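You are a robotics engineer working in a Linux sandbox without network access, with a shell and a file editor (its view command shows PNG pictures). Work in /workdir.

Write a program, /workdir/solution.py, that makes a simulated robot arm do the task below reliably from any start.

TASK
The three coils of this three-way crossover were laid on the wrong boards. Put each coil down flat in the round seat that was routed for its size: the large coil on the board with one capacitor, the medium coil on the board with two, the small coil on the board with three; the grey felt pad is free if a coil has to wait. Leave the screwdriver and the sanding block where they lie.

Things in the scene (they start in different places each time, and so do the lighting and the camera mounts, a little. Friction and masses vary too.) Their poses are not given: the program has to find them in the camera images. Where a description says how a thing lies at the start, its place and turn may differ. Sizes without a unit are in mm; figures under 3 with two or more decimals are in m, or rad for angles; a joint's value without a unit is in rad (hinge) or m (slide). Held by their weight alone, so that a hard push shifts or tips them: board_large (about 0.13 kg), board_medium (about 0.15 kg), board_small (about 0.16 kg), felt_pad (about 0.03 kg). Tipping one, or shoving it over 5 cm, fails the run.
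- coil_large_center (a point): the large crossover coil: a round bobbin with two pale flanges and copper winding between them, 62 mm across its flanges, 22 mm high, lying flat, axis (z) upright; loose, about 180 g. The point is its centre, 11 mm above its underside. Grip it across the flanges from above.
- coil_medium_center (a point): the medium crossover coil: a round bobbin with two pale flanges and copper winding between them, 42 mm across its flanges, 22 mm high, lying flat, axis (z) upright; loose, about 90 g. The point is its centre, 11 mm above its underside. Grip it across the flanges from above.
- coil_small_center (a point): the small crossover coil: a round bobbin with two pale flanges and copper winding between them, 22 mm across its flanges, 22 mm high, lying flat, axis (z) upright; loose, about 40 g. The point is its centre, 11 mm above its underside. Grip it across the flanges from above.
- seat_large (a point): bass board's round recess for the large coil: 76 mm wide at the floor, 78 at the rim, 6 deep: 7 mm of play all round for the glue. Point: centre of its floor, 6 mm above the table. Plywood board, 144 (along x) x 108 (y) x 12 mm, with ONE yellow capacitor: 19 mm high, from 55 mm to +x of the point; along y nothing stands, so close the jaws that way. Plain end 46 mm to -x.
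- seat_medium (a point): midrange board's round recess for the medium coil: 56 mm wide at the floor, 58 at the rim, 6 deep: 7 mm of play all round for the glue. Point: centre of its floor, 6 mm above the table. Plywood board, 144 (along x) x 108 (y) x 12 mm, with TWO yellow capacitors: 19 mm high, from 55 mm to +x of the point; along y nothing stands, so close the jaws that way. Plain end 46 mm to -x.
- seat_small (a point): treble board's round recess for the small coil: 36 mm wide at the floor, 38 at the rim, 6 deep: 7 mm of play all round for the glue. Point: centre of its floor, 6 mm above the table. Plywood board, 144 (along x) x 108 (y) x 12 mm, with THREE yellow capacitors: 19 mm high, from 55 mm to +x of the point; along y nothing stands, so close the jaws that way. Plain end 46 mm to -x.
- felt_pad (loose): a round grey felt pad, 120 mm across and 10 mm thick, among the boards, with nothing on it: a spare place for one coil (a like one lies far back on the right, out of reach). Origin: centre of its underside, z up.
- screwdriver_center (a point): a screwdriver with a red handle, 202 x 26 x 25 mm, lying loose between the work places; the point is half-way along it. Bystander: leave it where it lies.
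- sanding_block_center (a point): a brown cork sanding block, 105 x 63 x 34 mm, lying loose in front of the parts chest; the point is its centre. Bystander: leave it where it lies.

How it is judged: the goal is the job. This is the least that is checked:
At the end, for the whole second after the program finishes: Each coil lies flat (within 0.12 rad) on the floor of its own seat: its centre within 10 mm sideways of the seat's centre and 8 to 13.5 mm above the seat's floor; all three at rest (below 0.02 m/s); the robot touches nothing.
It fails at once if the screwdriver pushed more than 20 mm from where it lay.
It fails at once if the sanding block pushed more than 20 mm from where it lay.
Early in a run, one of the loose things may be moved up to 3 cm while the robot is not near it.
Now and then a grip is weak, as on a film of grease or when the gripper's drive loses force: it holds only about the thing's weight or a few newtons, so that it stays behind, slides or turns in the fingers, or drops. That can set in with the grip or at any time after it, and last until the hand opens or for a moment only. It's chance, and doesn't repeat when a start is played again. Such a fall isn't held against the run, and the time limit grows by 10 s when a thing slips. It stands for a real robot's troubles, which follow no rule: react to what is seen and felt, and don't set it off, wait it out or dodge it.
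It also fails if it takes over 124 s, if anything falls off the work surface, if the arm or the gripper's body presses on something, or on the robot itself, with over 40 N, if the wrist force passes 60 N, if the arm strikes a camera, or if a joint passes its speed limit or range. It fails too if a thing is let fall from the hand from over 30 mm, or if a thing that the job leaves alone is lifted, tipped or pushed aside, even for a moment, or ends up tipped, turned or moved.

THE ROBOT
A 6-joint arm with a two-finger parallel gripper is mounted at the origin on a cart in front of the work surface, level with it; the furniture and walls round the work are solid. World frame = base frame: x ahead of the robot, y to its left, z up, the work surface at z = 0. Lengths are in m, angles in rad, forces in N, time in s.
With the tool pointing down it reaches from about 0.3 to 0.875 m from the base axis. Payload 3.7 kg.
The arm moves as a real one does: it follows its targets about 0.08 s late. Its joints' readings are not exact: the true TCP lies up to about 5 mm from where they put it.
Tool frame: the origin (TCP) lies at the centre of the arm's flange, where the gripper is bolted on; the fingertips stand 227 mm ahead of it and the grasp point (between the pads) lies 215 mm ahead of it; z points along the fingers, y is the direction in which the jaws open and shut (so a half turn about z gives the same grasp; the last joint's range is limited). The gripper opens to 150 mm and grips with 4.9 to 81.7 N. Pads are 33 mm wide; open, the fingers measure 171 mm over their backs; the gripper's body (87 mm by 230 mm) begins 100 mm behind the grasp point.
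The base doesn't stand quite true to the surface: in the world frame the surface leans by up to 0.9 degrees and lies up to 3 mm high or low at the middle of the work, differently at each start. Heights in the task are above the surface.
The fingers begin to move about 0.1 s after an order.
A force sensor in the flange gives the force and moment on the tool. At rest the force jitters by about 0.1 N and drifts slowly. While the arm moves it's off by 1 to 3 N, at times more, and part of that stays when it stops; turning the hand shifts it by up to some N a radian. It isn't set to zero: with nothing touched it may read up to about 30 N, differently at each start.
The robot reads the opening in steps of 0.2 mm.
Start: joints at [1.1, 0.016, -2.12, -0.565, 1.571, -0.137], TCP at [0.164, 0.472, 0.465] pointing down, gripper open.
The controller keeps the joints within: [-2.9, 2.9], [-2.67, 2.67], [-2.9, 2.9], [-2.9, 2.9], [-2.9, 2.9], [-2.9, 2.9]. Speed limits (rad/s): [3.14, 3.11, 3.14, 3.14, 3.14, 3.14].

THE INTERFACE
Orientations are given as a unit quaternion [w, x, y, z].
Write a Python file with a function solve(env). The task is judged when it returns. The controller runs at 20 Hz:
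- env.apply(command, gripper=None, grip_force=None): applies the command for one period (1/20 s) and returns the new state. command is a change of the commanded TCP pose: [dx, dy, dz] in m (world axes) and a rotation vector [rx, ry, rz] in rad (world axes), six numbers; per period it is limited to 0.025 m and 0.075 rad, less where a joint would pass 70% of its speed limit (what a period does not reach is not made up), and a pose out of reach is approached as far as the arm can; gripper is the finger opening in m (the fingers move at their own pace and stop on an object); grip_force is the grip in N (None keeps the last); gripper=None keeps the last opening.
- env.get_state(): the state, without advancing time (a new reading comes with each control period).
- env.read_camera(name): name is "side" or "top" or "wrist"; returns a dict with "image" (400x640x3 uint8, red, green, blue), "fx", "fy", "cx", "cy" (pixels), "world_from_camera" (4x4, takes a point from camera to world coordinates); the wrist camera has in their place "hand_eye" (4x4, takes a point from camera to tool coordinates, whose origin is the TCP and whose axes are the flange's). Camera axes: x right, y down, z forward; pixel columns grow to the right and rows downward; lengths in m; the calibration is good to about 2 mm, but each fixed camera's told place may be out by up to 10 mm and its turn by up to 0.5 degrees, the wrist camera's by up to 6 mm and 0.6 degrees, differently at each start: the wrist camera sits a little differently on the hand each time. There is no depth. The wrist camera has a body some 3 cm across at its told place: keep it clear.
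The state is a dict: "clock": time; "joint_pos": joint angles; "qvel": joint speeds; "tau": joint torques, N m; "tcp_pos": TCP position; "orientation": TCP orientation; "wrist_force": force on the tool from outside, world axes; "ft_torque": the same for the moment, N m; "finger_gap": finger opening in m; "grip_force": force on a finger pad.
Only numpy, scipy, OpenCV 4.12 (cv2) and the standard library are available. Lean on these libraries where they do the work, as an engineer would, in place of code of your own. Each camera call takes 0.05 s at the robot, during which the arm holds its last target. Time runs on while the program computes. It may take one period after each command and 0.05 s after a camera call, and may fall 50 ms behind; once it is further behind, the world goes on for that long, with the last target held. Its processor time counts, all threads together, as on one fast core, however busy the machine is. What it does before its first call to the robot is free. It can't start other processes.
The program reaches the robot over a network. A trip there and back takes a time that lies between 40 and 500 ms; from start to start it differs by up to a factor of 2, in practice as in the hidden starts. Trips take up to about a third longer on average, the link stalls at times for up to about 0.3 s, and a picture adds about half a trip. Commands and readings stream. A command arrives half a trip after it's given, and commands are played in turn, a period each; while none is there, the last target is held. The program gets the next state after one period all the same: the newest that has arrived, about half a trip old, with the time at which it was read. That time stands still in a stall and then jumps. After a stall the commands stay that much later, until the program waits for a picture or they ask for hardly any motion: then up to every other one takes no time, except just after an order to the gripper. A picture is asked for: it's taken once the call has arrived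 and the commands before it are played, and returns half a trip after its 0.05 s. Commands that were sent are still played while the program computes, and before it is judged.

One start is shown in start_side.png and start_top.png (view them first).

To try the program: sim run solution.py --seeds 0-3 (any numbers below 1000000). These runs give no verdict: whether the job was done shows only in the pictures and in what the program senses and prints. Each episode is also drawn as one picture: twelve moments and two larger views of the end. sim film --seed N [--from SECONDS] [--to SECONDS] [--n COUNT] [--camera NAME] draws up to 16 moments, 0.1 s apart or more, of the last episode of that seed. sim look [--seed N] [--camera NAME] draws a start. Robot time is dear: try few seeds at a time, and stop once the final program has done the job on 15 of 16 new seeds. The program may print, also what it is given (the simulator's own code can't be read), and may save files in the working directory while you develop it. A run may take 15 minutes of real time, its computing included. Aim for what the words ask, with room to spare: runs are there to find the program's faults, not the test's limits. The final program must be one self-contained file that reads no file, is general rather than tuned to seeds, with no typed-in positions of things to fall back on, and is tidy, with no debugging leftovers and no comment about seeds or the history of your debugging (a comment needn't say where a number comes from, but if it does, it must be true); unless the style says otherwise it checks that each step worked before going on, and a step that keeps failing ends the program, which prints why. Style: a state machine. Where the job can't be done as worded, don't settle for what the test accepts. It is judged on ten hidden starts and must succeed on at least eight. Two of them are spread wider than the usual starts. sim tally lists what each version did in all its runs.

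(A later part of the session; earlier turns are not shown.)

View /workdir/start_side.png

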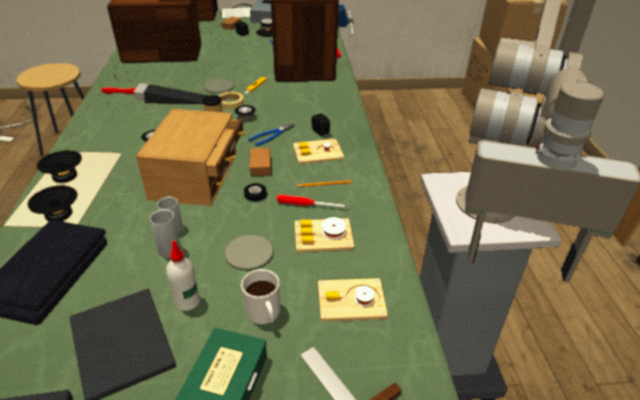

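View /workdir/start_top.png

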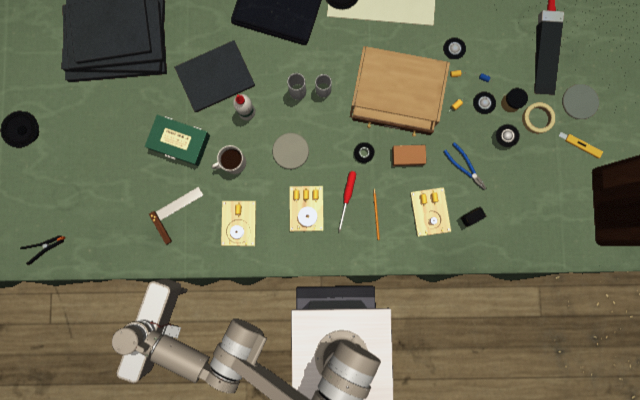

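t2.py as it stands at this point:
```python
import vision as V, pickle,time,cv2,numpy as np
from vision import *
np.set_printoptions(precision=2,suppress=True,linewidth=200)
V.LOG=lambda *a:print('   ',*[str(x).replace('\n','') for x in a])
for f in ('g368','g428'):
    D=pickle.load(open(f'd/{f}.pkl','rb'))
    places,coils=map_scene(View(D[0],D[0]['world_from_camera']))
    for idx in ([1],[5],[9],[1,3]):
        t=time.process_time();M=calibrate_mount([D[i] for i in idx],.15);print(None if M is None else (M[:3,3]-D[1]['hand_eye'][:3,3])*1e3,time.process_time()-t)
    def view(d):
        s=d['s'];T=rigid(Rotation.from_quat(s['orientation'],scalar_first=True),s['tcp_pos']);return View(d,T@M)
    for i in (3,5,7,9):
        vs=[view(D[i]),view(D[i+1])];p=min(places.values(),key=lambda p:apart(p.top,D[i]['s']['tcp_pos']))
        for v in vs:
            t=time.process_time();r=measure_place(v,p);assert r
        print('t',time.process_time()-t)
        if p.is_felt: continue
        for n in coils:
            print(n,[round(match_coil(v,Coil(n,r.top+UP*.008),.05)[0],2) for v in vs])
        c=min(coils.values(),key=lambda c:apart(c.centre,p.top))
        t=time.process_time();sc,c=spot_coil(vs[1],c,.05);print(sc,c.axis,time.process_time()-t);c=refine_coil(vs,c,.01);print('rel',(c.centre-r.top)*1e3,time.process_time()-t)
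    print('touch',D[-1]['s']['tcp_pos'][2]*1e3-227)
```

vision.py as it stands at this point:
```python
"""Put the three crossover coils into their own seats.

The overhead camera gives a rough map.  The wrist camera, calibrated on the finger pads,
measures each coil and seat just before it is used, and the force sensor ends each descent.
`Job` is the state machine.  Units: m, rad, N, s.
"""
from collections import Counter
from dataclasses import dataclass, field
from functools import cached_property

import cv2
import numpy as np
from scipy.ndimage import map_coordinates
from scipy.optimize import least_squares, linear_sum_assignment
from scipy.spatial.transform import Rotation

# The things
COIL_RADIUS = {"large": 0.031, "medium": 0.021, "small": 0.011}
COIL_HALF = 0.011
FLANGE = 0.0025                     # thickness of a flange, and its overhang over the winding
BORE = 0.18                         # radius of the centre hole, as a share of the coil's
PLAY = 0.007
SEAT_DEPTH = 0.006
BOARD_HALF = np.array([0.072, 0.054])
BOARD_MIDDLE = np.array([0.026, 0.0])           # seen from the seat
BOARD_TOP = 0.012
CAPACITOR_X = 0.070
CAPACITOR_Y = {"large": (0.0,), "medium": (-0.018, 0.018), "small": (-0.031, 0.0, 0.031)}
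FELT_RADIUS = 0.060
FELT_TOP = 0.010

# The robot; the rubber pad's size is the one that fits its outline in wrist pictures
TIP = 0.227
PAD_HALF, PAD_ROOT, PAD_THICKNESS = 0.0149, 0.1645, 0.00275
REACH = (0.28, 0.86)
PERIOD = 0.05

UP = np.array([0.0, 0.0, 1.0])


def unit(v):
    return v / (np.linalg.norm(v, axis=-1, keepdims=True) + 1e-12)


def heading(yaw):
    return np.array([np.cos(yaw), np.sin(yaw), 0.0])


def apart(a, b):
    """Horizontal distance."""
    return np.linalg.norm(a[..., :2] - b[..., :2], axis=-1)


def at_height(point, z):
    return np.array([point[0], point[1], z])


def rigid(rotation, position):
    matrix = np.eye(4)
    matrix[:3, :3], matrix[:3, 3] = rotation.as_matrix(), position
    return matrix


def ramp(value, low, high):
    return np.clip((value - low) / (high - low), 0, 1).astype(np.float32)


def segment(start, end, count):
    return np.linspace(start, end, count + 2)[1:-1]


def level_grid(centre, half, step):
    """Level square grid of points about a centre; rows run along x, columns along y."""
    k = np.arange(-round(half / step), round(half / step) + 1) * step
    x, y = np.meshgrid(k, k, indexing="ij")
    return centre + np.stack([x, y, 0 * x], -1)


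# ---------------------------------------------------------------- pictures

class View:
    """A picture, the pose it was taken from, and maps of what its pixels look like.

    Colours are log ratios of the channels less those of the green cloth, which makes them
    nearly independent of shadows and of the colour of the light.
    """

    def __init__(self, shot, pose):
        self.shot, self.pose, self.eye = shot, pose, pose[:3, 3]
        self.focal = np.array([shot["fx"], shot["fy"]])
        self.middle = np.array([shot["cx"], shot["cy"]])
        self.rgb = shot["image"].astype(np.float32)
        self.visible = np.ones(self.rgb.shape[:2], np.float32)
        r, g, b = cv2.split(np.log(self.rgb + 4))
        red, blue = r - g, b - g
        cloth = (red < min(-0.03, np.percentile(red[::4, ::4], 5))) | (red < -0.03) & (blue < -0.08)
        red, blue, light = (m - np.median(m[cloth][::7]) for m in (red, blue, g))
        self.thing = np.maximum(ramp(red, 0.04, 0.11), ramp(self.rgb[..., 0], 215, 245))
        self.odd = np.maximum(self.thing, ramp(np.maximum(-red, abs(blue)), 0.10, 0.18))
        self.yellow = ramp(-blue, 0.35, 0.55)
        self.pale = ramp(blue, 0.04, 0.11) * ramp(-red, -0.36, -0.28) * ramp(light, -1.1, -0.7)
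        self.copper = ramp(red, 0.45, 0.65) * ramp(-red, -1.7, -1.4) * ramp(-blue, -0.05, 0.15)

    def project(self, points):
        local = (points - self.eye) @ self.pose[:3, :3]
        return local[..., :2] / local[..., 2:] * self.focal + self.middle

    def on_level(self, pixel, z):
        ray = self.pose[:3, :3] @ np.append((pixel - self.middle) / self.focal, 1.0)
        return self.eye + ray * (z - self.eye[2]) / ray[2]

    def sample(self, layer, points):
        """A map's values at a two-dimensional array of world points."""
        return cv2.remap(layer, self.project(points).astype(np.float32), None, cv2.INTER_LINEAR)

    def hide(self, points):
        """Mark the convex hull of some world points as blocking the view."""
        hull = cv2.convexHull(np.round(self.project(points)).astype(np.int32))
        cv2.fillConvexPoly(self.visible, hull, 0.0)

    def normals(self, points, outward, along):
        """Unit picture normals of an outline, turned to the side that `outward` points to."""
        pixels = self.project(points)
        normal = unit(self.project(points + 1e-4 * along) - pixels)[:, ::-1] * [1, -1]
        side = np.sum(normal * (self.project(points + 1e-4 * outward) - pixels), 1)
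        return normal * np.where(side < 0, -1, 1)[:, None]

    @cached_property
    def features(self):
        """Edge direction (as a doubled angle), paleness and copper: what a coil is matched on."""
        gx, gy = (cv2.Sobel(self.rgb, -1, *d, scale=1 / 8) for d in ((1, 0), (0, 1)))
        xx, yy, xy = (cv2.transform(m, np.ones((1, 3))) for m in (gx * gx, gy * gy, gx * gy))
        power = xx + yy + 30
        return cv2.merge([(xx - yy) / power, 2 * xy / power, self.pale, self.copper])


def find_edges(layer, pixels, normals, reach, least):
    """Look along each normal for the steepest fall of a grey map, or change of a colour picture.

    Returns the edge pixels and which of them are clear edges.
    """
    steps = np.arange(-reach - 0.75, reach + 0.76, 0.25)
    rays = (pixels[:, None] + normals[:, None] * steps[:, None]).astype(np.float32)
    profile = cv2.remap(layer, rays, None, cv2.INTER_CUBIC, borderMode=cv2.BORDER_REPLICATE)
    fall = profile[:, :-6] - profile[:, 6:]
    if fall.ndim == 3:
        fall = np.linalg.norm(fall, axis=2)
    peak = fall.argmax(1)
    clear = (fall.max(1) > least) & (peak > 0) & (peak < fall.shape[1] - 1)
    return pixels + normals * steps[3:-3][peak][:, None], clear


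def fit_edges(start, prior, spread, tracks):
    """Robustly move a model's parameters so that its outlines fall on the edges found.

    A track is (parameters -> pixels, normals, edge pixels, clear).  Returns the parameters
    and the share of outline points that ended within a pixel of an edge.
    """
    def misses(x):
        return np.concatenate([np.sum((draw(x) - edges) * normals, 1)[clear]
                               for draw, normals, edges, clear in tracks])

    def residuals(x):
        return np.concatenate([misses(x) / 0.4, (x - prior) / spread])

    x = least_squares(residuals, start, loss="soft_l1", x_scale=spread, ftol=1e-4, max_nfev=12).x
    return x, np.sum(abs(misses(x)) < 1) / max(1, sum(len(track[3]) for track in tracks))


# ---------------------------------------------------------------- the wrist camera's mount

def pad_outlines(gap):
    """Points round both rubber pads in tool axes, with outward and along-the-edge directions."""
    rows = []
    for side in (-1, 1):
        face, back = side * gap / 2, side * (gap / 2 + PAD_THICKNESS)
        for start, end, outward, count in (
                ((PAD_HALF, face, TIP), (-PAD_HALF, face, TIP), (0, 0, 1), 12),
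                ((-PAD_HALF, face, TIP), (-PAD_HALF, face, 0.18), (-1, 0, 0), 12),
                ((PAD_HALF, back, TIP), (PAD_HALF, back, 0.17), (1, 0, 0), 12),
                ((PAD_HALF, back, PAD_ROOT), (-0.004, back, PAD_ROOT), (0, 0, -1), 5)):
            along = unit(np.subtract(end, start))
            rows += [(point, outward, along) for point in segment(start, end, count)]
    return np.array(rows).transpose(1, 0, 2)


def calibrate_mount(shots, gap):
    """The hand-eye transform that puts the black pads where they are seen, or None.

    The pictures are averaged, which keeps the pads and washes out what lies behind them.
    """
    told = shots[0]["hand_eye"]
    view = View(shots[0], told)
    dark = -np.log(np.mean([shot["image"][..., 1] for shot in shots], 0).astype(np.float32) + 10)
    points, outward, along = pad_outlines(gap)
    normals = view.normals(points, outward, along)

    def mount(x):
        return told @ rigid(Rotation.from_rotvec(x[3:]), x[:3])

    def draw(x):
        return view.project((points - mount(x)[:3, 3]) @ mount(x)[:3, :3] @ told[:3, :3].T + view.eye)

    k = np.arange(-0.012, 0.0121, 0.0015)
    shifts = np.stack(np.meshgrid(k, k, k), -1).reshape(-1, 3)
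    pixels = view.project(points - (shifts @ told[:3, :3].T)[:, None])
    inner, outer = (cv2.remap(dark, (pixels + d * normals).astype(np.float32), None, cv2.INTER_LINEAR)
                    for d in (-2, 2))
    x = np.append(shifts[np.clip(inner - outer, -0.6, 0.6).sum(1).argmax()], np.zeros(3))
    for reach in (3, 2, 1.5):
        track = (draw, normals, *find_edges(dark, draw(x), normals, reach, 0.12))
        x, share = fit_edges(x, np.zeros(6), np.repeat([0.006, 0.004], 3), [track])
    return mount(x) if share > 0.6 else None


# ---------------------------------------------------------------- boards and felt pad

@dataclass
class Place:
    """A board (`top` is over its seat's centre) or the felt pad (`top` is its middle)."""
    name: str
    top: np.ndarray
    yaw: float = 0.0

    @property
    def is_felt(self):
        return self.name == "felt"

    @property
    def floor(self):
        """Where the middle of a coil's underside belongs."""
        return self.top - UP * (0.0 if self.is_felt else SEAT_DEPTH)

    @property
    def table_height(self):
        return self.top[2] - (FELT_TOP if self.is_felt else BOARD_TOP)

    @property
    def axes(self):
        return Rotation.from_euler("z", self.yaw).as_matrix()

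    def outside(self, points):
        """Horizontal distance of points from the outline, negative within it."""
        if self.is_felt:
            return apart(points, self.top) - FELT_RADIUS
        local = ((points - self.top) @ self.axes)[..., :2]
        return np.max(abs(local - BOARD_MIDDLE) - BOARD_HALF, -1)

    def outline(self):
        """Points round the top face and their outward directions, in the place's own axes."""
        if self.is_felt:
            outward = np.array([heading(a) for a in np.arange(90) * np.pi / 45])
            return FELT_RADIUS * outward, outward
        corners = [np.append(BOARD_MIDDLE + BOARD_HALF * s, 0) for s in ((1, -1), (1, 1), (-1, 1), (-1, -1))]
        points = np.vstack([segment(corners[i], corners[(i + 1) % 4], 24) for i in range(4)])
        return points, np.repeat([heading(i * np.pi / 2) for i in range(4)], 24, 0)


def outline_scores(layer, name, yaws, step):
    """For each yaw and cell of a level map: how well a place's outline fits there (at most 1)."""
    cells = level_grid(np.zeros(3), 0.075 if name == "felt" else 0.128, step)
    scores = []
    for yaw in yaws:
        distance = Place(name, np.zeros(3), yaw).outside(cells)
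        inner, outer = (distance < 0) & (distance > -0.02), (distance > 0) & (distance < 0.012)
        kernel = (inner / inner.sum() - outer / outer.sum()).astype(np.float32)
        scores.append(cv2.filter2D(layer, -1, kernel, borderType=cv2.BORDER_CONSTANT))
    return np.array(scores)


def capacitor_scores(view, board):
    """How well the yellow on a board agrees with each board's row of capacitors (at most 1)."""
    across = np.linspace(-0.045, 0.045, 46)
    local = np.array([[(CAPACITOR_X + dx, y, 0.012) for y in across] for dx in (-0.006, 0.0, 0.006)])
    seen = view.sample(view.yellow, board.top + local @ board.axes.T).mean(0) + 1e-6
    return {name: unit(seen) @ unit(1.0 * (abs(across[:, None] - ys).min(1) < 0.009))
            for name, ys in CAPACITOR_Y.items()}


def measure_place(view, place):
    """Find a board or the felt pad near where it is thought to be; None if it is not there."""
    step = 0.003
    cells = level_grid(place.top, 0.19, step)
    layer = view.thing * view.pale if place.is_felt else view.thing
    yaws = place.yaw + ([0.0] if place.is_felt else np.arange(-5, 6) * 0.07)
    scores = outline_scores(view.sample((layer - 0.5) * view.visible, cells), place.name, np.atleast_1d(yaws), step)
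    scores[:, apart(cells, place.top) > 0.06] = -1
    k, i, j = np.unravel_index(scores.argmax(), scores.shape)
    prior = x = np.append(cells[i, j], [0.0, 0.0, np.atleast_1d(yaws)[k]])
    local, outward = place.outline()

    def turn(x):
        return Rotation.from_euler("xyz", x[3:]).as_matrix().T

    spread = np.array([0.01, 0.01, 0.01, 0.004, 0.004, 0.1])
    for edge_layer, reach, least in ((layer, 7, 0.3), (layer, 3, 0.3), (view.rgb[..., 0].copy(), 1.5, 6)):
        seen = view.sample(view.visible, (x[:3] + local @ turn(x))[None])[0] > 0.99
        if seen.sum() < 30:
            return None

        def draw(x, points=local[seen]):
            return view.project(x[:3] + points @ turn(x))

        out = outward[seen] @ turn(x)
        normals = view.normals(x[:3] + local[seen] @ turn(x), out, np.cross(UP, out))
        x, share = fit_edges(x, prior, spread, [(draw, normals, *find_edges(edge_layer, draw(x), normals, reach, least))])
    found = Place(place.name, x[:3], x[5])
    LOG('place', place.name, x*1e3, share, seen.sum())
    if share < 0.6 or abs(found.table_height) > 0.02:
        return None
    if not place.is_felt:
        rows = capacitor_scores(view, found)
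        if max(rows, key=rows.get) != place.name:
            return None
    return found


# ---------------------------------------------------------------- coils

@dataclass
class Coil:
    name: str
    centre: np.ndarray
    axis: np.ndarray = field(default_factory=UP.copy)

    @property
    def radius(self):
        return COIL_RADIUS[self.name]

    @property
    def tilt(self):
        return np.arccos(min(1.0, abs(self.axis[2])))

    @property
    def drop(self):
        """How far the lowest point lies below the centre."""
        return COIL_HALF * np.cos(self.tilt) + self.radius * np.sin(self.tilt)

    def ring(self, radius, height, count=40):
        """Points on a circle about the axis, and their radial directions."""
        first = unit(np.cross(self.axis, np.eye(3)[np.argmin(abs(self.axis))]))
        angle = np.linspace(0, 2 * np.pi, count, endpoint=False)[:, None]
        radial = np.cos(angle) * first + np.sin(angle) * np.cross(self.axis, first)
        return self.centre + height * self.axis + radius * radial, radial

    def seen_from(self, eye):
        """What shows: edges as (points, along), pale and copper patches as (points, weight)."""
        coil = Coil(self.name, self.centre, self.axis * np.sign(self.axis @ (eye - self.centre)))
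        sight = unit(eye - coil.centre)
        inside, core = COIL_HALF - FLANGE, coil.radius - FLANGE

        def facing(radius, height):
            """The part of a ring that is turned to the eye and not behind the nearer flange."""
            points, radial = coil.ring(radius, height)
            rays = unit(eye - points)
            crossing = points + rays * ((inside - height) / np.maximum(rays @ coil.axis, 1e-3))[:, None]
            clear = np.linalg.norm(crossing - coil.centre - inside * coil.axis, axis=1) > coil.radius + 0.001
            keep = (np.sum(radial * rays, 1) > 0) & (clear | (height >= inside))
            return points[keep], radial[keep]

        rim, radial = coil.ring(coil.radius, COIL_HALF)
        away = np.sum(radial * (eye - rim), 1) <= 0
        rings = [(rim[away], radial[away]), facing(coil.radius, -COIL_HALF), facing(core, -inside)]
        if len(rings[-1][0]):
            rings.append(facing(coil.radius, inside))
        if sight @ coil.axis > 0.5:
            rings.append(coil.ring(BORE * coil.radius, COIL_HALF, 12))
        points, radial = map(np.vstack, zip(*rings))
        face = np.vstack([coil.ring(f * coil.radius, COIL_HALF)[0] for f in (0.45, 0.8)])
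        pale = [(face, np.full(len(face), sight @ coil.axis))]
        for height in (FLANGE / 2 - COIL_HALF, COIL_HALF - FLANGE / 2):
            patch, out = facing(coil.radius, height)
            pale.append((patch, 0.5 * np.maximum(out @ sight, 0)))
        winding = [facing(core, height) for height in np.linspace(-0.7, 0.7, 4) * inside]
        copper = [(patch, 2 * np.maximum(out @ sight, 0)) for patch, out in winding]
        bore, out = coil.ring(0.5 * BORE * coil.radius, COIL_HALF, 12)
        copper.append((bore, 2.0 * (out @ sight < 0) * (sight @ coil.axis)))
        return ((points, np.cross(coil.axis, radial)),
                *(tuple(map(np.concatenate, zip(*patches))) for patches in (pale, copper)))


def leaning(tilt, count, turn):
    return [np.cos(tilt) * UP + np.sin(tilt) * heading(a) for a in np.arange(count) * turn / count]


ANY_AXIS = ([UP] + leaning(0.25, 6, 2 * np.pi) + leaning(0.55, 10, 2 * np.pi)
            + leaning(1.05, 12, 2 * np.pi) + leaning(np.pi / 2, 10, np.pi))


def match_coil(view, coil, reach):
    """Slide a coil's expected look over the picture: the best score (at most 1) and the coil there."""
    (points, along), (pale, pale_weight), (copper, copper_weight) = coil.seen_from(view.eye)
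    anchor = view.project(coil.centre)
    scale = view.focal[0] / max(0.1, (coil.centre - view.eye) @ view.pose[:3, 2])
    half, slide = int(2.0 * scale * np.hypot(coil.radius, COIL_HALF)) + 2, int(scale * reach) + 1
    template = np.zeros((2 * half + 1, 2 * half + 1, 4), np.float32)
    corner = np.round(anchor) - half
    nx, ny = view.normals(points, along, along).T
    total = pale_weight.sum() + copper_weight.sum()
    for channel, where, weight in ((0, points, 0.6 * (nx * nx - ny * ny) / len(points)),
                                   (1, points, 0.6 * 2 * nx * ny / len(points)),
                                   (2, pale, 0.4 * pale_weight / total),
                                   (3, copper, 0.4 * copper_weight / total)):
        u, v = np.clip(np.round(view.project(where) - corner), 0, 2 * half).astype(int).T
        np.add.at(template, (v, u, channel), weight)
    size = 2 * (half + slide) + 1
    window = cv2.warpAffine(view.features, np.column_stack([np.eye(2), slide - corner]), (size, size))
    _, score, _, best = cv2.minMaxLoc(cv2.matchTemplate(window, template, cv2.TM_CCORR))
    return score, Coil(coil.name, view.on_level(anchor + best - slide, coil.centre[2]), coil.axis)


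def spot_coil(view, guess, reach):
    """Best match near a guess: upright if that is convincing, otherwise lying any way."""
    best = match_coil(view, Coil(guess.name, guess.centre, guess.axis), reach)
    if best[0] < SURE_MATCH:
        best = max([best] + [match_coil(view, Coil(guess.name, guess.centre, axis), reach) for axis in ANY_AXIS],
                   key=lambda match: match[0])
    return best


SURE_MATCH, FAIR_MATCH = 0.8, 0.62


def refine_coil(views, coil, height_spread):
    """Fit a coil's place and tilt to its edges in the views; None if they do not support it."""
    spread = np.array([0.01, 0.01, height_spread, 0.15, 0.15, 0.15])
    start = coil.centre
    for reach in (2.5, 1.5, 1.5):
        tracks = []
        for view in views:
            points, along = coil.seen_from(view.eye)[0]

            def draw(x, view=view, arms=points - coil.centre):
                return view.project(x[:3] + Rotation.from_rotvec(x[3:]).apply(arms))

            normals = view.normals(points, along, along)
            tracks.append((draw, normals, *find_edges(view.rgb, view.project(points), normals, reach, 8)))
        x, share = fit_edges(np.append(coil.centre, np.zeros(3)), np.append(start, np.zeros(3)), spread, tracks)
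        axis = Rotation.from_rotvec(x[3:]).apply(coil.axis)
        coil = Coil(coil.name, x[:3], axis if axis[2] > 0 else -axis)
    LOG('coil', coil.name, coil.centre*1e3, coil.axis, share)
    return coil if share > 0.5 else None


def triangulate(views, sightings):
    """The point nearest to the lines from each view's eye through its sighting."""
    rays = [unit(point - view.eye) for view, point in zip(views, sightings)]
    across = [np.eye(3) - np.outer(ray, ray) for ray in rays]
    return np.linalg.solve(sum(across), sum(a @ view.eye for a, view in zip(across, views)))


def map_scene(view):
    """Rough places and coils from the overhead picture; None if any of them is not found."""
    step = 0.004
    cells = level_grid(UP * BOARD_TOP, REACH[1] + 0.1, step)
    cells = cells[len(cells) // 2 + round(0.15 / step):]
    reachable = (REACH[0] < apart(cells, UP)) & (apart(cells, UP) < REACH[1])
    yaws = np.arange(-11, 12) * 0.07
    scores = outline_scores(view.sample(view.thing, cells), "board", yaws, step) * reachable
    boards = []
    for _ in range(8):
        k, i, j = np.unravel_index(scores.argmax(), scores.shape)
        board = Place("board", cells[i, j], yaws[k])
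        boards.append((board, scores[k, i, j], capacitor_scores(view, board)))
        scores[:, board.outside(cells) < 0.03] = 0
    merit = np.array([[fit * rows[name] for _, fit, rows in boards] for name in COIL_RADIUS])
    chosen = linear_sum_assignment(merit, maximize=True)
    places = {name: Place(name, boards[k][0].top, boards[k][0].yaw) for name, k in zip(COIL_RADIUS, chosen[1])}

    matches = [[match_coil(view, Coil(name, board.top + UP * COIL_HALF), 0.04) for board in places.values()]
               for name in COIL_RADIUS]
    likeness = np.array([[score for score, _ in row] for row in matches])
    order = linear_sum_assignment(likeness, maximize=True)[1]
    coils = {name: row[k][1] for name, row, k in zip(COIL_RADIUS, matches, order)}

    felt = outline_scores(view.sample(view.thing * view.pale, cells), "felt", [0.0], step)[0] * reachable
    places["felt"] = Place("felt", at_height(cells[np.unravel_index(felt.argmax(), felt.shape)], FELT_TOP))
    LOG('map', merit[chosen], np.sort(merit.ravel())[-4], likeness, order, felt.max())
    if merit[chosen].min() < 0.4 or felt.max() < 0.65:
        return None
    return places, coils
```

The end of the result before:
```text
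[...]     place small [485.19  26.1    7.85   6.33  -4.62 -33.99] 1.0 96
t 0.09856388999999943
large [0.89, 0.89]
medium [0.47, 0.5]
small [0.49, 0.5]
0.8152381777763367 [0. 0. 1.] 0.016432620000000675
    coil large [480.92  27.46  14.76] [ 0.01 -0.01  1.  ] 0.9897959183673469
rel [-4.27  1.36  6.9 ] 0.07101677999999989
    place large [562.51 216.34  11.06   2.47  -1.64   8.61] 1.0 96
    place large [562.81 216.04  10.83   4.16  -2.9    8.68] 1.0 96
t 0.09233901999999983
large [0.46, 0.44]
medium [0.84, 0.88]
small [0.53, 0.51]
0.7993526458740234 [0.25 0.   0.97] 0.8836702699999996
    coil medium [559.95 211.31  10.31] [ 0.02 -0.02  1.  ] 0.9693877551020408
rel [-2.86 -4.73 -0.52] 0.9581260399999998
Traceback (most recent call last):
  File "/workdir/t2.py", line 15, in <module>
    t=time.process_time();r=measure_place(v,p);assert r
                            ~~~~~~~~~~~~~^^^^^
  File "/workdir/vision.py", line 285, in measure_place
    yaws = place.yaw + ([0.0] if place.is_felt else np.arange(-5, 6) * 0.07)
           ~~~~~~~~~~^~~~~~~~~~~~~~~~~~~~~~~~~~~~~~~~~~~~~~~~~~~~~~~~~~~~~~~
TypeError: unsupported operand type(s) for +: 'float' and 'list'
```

```bash
cd /workdir; sed -i 's/yaws = place.yaw + (\[0.0\] if place.is_felt else np.arange(-5, 6) \* 0.07)/yaws = place.yaw + 0.07 * (np.zeros(1) if place.is_felt else np.arange(-5, 6))/; s/np.atleast_1d(yaws)/yaws/g' vision.py
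cat >> t2.py <<'E'
    # oblique overlays
    tiles=[]
    for n,c in coils.items():
        for d in D[2:12]:
            v=view(d);u=v.project(c.centre)
            if not(50<u[0]<590 and 40<u[1]<215):continue
            sc,k=match_coil(v,c,.05)
            if sc<.6: print(n,'low',sc);continue
            V.LOG=lambda *a:0
            k=refine_coil([v],k,.002)
            if k is None: continue
            u=np.round(v.project(k.centre))-40
            im=cv2.resize(cv2.warpAffine(d['image'][...,::-1].copy(),np.c_[np.eye(2),-u],(80,80)),None,fx=4,fy=4,interpolation=0)
            for (P,_),col in zip(k.seen_from(v.eye),((255,0,0),(0,160,0),(255,0,255))):
                for q in (v.project(P)-u+.5)*4: cv2.circle(im,q.astype(int),1,col,-1)
            cv2.putText(im,'%.2f %.2f'%(sc,k.tilt),(5,20),0,.6,(0,0,255),2);tiles.append(im)
    tiles=(tiles+[tiles[0]*0]*18)[:18];cv2.imwrite(f+'.png',np.vstack([np.hstack(tiles[i:i+6]) for i in (0,6,12)]))
    V.LOG=lambda *a:print('   ',*[str(x).replace('\n','') for x in a])
E
python3 t2.py | tail -n +28; python3 -c "
import cv2,numpy as np;cv2.imwrite('m.png',np.vstack([cv2.imread('g368.png'),cv2.imread('g428.png')]))"
```

View /workdir/m.png

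```text
medium [0.84, 0.88]
small [0.53, 0.51]
0.7993526458740234 [0.25 0.   0.97] 0.5651789670000005
    coil medium [559.95 211.31  10.31] [ 0.02 -0.02  1.  ] 0.9693877551020408
rel [-2.86 -4.73 -0.52] 0.6185012270000003
    place felt [ 472.21 -231.66   -7.42   -0.17    4.4     0.98] 0.8777777777777778 90
    place felt [ 472.9  -232.13   -4.57    0.09    4.35   -0.66] 0.7666666666666667 90
t 0.040385510000000124
touch 5.7415305069942235
    map [0.62 0.62 0.73] 0.40558394832845207 [[0.52 0.33 0.92] [0.79 0.35 0.6 ] [0.61 0.76 0.59]] [2 0 1] 0.9019718
[-1.25  3.19  6.66] 0.1582422819999998
[-0.41 -0.6   7.79] 0.1376038899999994
[-0.34 -0.96  7.83] 0.14424369900000045
[-0.48 -0.74  7.87] 0.11668998800000097
    place small [424.15 156.2   10.21  -0.91   1.44 -58.46] 1.0 96
    place small [424.65 156.01   9.78  -0.78   1.39 -60.78] 1.0 96
t 0.0706855209999997
large [0.95, 0.83]
medium [0.48, 0.48]
small [0.52, 0.51]
0.820817768573761 [0. 0. 1.] 0.03047244999999954
    coil large [424.88 159.07  16.59] [ 0.03 -0.01  1.  ] 0.9
rel [0.23 3.06 6.81] 0.09955126999999919
    place medium [ 655.12   87.92   11.75    0.72   -0.89 -118.41] 1.0 96
    place medium [ 655.57   87.66   11.32   -0.12    0.56 -117.94] 1.0 96
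t 0.08558729900000017
large [0.34, 0.36]
medium [0.43, 0.47]
small [0.81, 0.79]
0.7844797372817993 [0.25 0.   0.97] 0.6277842499999995
    coil small [654.71  85.63   4.2 ] [0.03 0.04 1.  ] 0.7878787878787878
rel [-0.86 -2.03 -7.12] 0.6976582199999992
    place large [ 448.58 -302.39   14.68   -0.35    0.22 -162.69] 1.0 96
    place large [ 448.79 -302.65   13.9    -0.42   -0.64 -163.86] 1.0 96
t 0.09367418000000072
large [0.54, 0.5]
medium [0.87, 0.79]
small [0.5, 0.5]
0.8042987585067749 [0. 0. 1.] 0.01140795000000061
    coil medium [ 447.64 -297.96   10.72] [-0.01 -0.02  1.  ] 0.8809523809523809
rel [-1.15  4.69 -3.18] 0.07002649000000005
    place felt [483.14  11.11   2.92   1.7    0.13   0.54] 0.8333333333333334 90
    place felt [483.99  10.26   5.05   3.52  -2.34  -0.8 ] 0.8444444444444444 90
t 0.034766320000001016
touch 11.319801252262607
```

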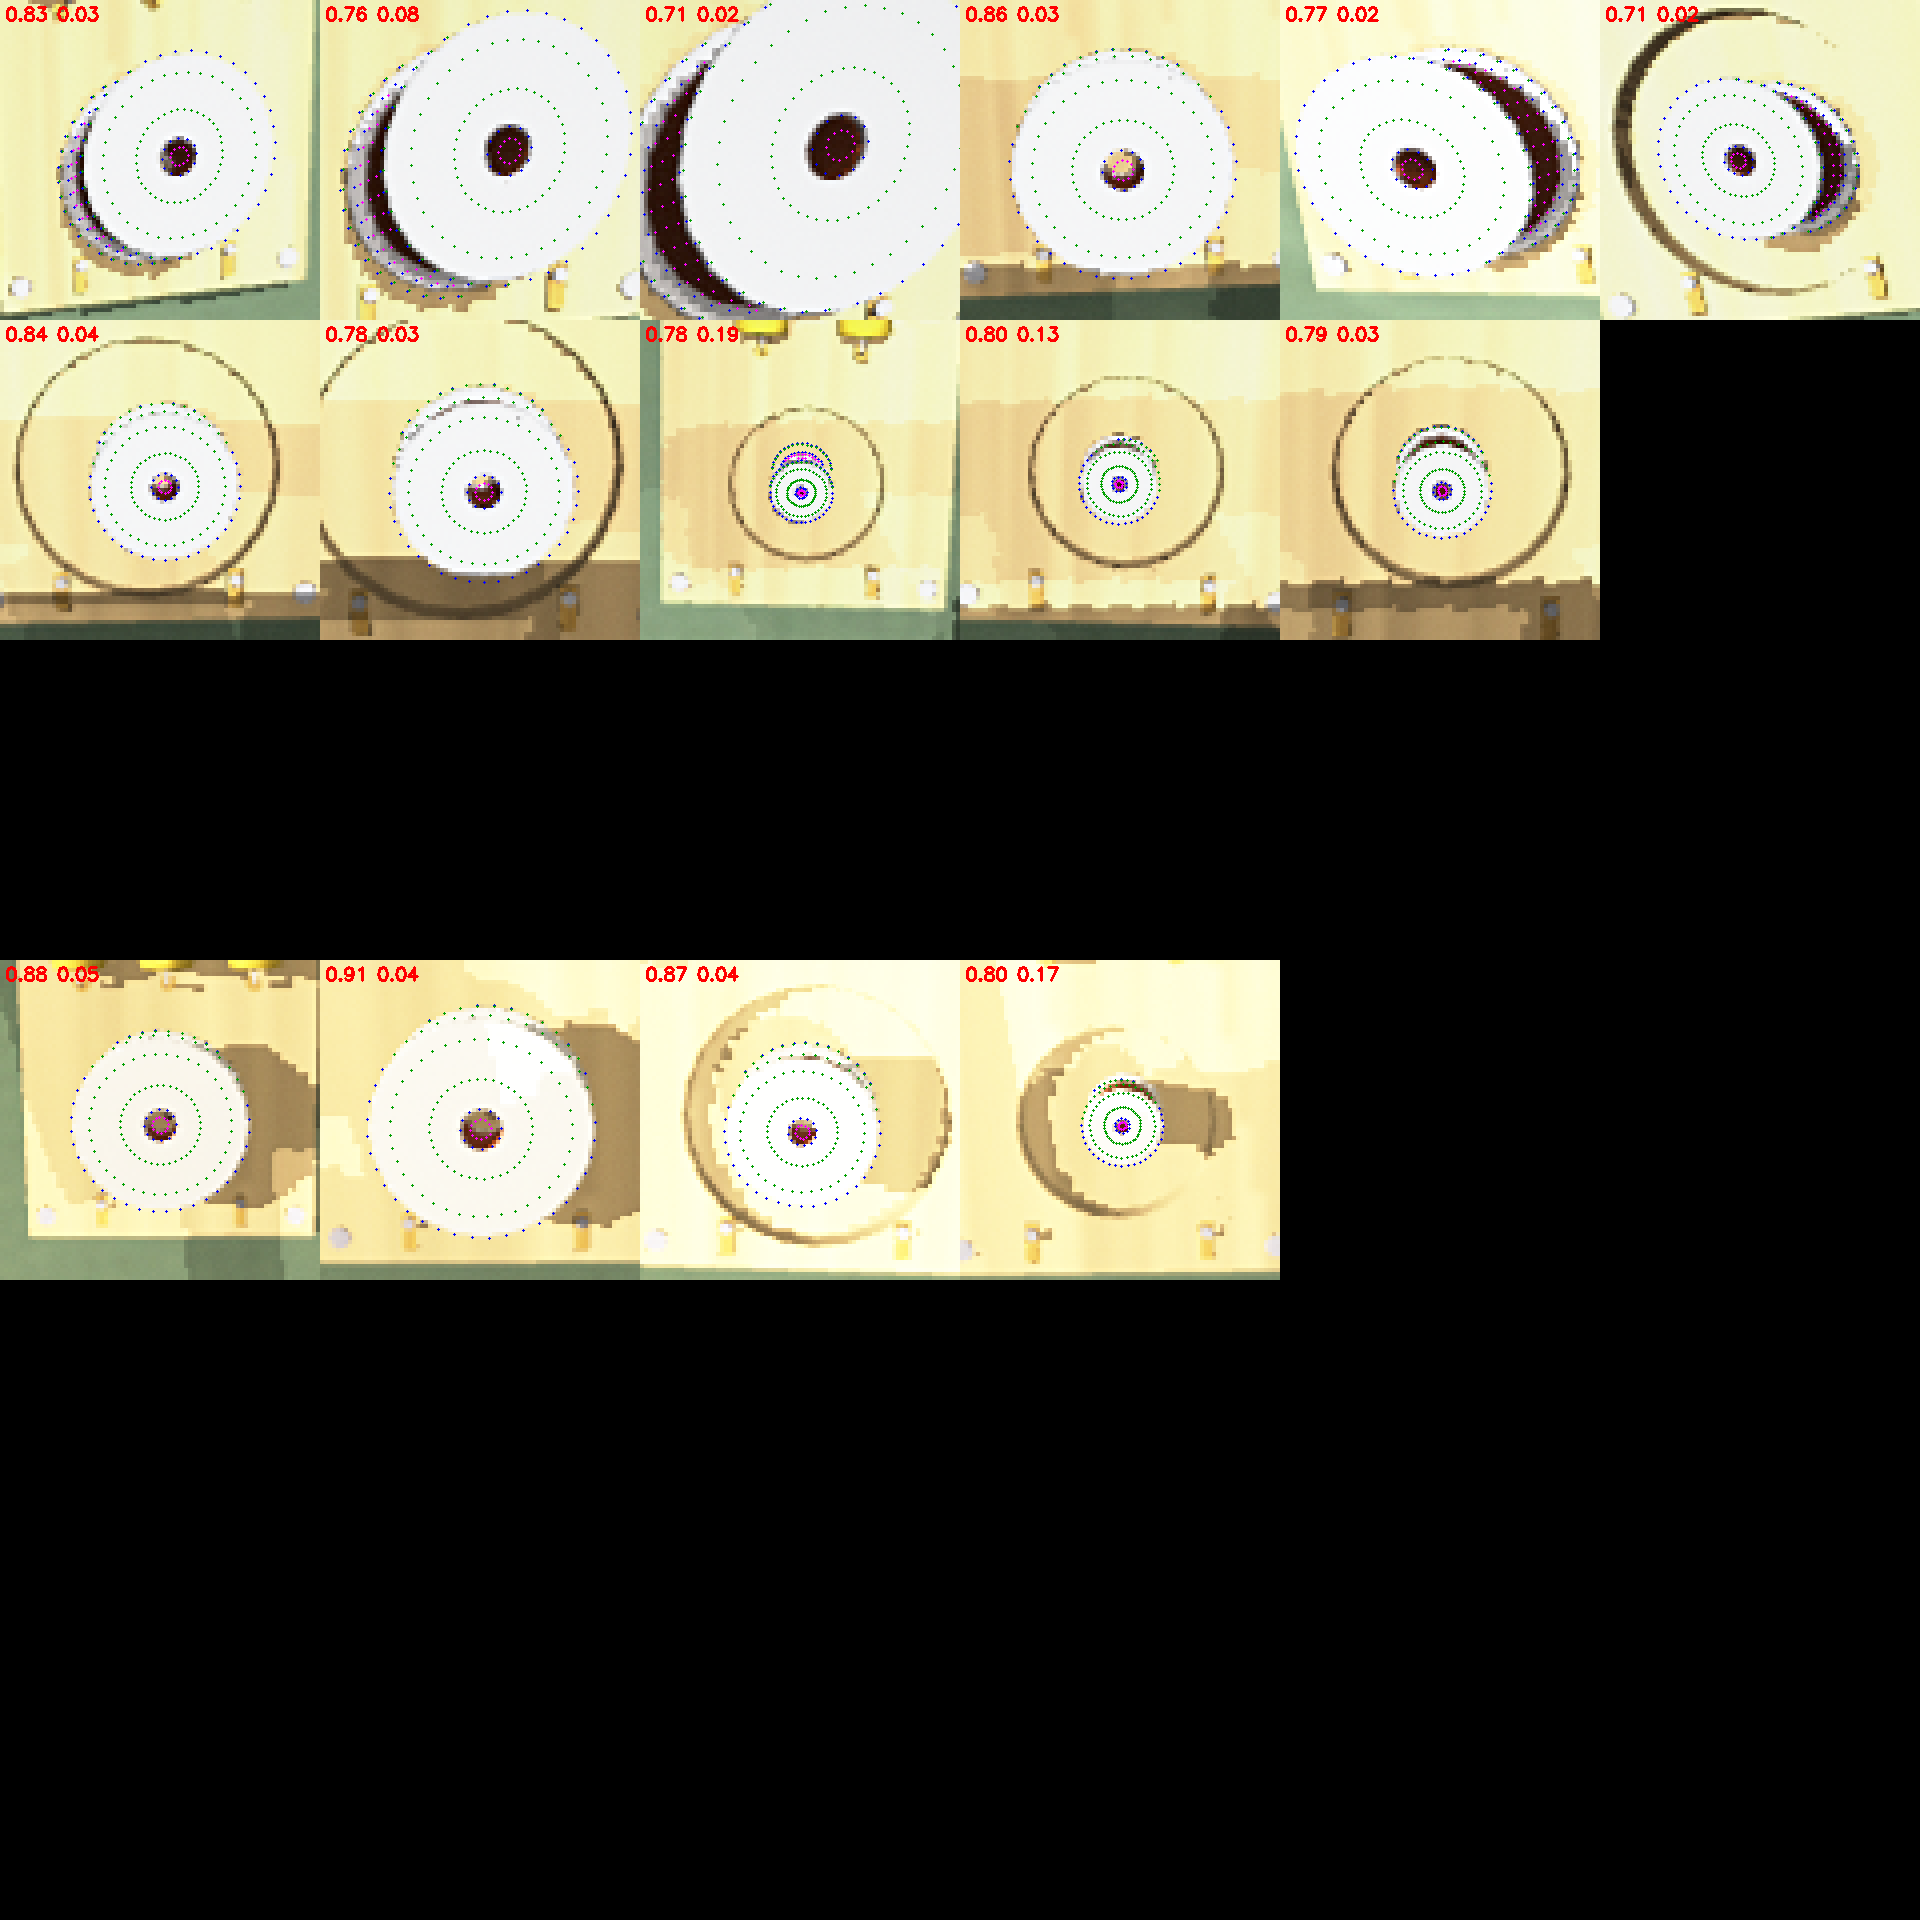

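```bash
cd /workdir; cat > t3.py <<'E'
import vision as V, pickle,cv2,numpy as np
from vision import *
np.set_printoptions(precision=2,suppress=True,linewidth=200)
V.LOG=lambda *a:0
for f in ('g368','g428'):
    D=pickle.load(open(f'd/{f}.pkl','rb'))
    places,coils=map_scene(View(D[0],D[0]['world_from_camera']))
    M=calibrate_mount([D[i] for i in (1,3,5)],.15)
    def view(d):
        s=d['s'];T=rigid(Rotation.from_quat(s['orientation'],scalar_first=True),s['tcp_pos']);return View(d,T@M)
    VS=[view(d) for d in D[2:12]]
    for n,c in coils.items():
        p=min(places.values(),key=lambda p:apart(p.top,c.centre))
        v0=min(VS,key=lambda v:np.linalg.norm(v.eye-p.top-[.08,0,.26]));b=measure_place(v0,p)
        z=b.top[2]+(.011 if n=='large' else .005)
        for v in VS:
            u=v.project(c.centre)
            if not(50<u[0]<590 and 40<u[1]<215):continue
            sc,k=match_coil(v,Coil(n,at_height(c.centre,z)),.05)
            if sc<.6: continue
            k=refine_coil([v],k,.0001);k.axis=UP
            s=unit(v.eye-k.centre)
            if s[2]>.9 and v is not v0: continue
            # radius of the far half of the top rim, and ray-wise profile toward the camera
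            P,r=k.ring(k.radius,.011);N=v.normals(P,r,np.cross(UP,r));E,ok=find_edges(v.rgb,v.project(P),N,2,8)
            Q=np.array([v.on_level(e,z+.011) for e in E]);ok&=(r@s<.1)
            A=np.c_[r[ok,:2],np.ones(ok.sum())];sol=np.linalg.lstsq(A,np.sum((Q-P)*r,1)[ok],rcond=None)[0]
            d=unit(s*[1,1,0]);t=np.arange(0,k.radius+.02,.0001);prof=v.sample(v.rgb,(k.centre+UP*.011+[*sol[:2],0]+t[:,None]*d)[None])[0]
            dark=prof[:,1]<.5*np.median(prof[len(t)//5:len(t)//3,1]);dark|=(prof[:,0]>1.6*prof[:,2]+10)&(prof[:,1]<110)
            cop=(prof[:,0]>1.5*prof[:,1])
            tan=np.hypot(*s[:2])/s[2]
            print(f,n,'tan %.2f dR %.2f'%(tan,sol[2]*1e3),'dark',t[1:][np.diff(dark*1)!=0]*1e3,'copper',t[1:][np.diff(cop*1)!=0]*1e3)
E
python3 t3.py
```

```text
g368 large tan 0.57 dR -0.11 dark [ 4.6 29.8 35.1 39.2 40.1] copper [ 3.9 30.3 33.7]
g368 large tan 0.71 dR -0.52 dark [ 5.3 30.1 37.4 41.3 42.6] copper [ 4.7 30.8 36.3]
g368 large tan 0.84 dR -0.33 dark [ 7.  33.2 42.2] copper [ 6.4 34.1 41.5]
g368 medium tan 0.59 dR -0.57 dark [ 4.7 22.3 28.8] copper [ 3.9 23.3 27.4]
g368 medium tan 0.72 dR -0.46 dark [ 4.6 22.1 30.2] copper [ 4.  22.9 29.6]
g368 medium tan 0.27 dR -0.55 dark [ 1.1 21.2 21.4] copper [0.5]
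g368 small tan 0.25 dR -0.55 dark [ 2.  11.2 13.1 15.3 15.4] copper [ 1.6 11.5 12.7]
```

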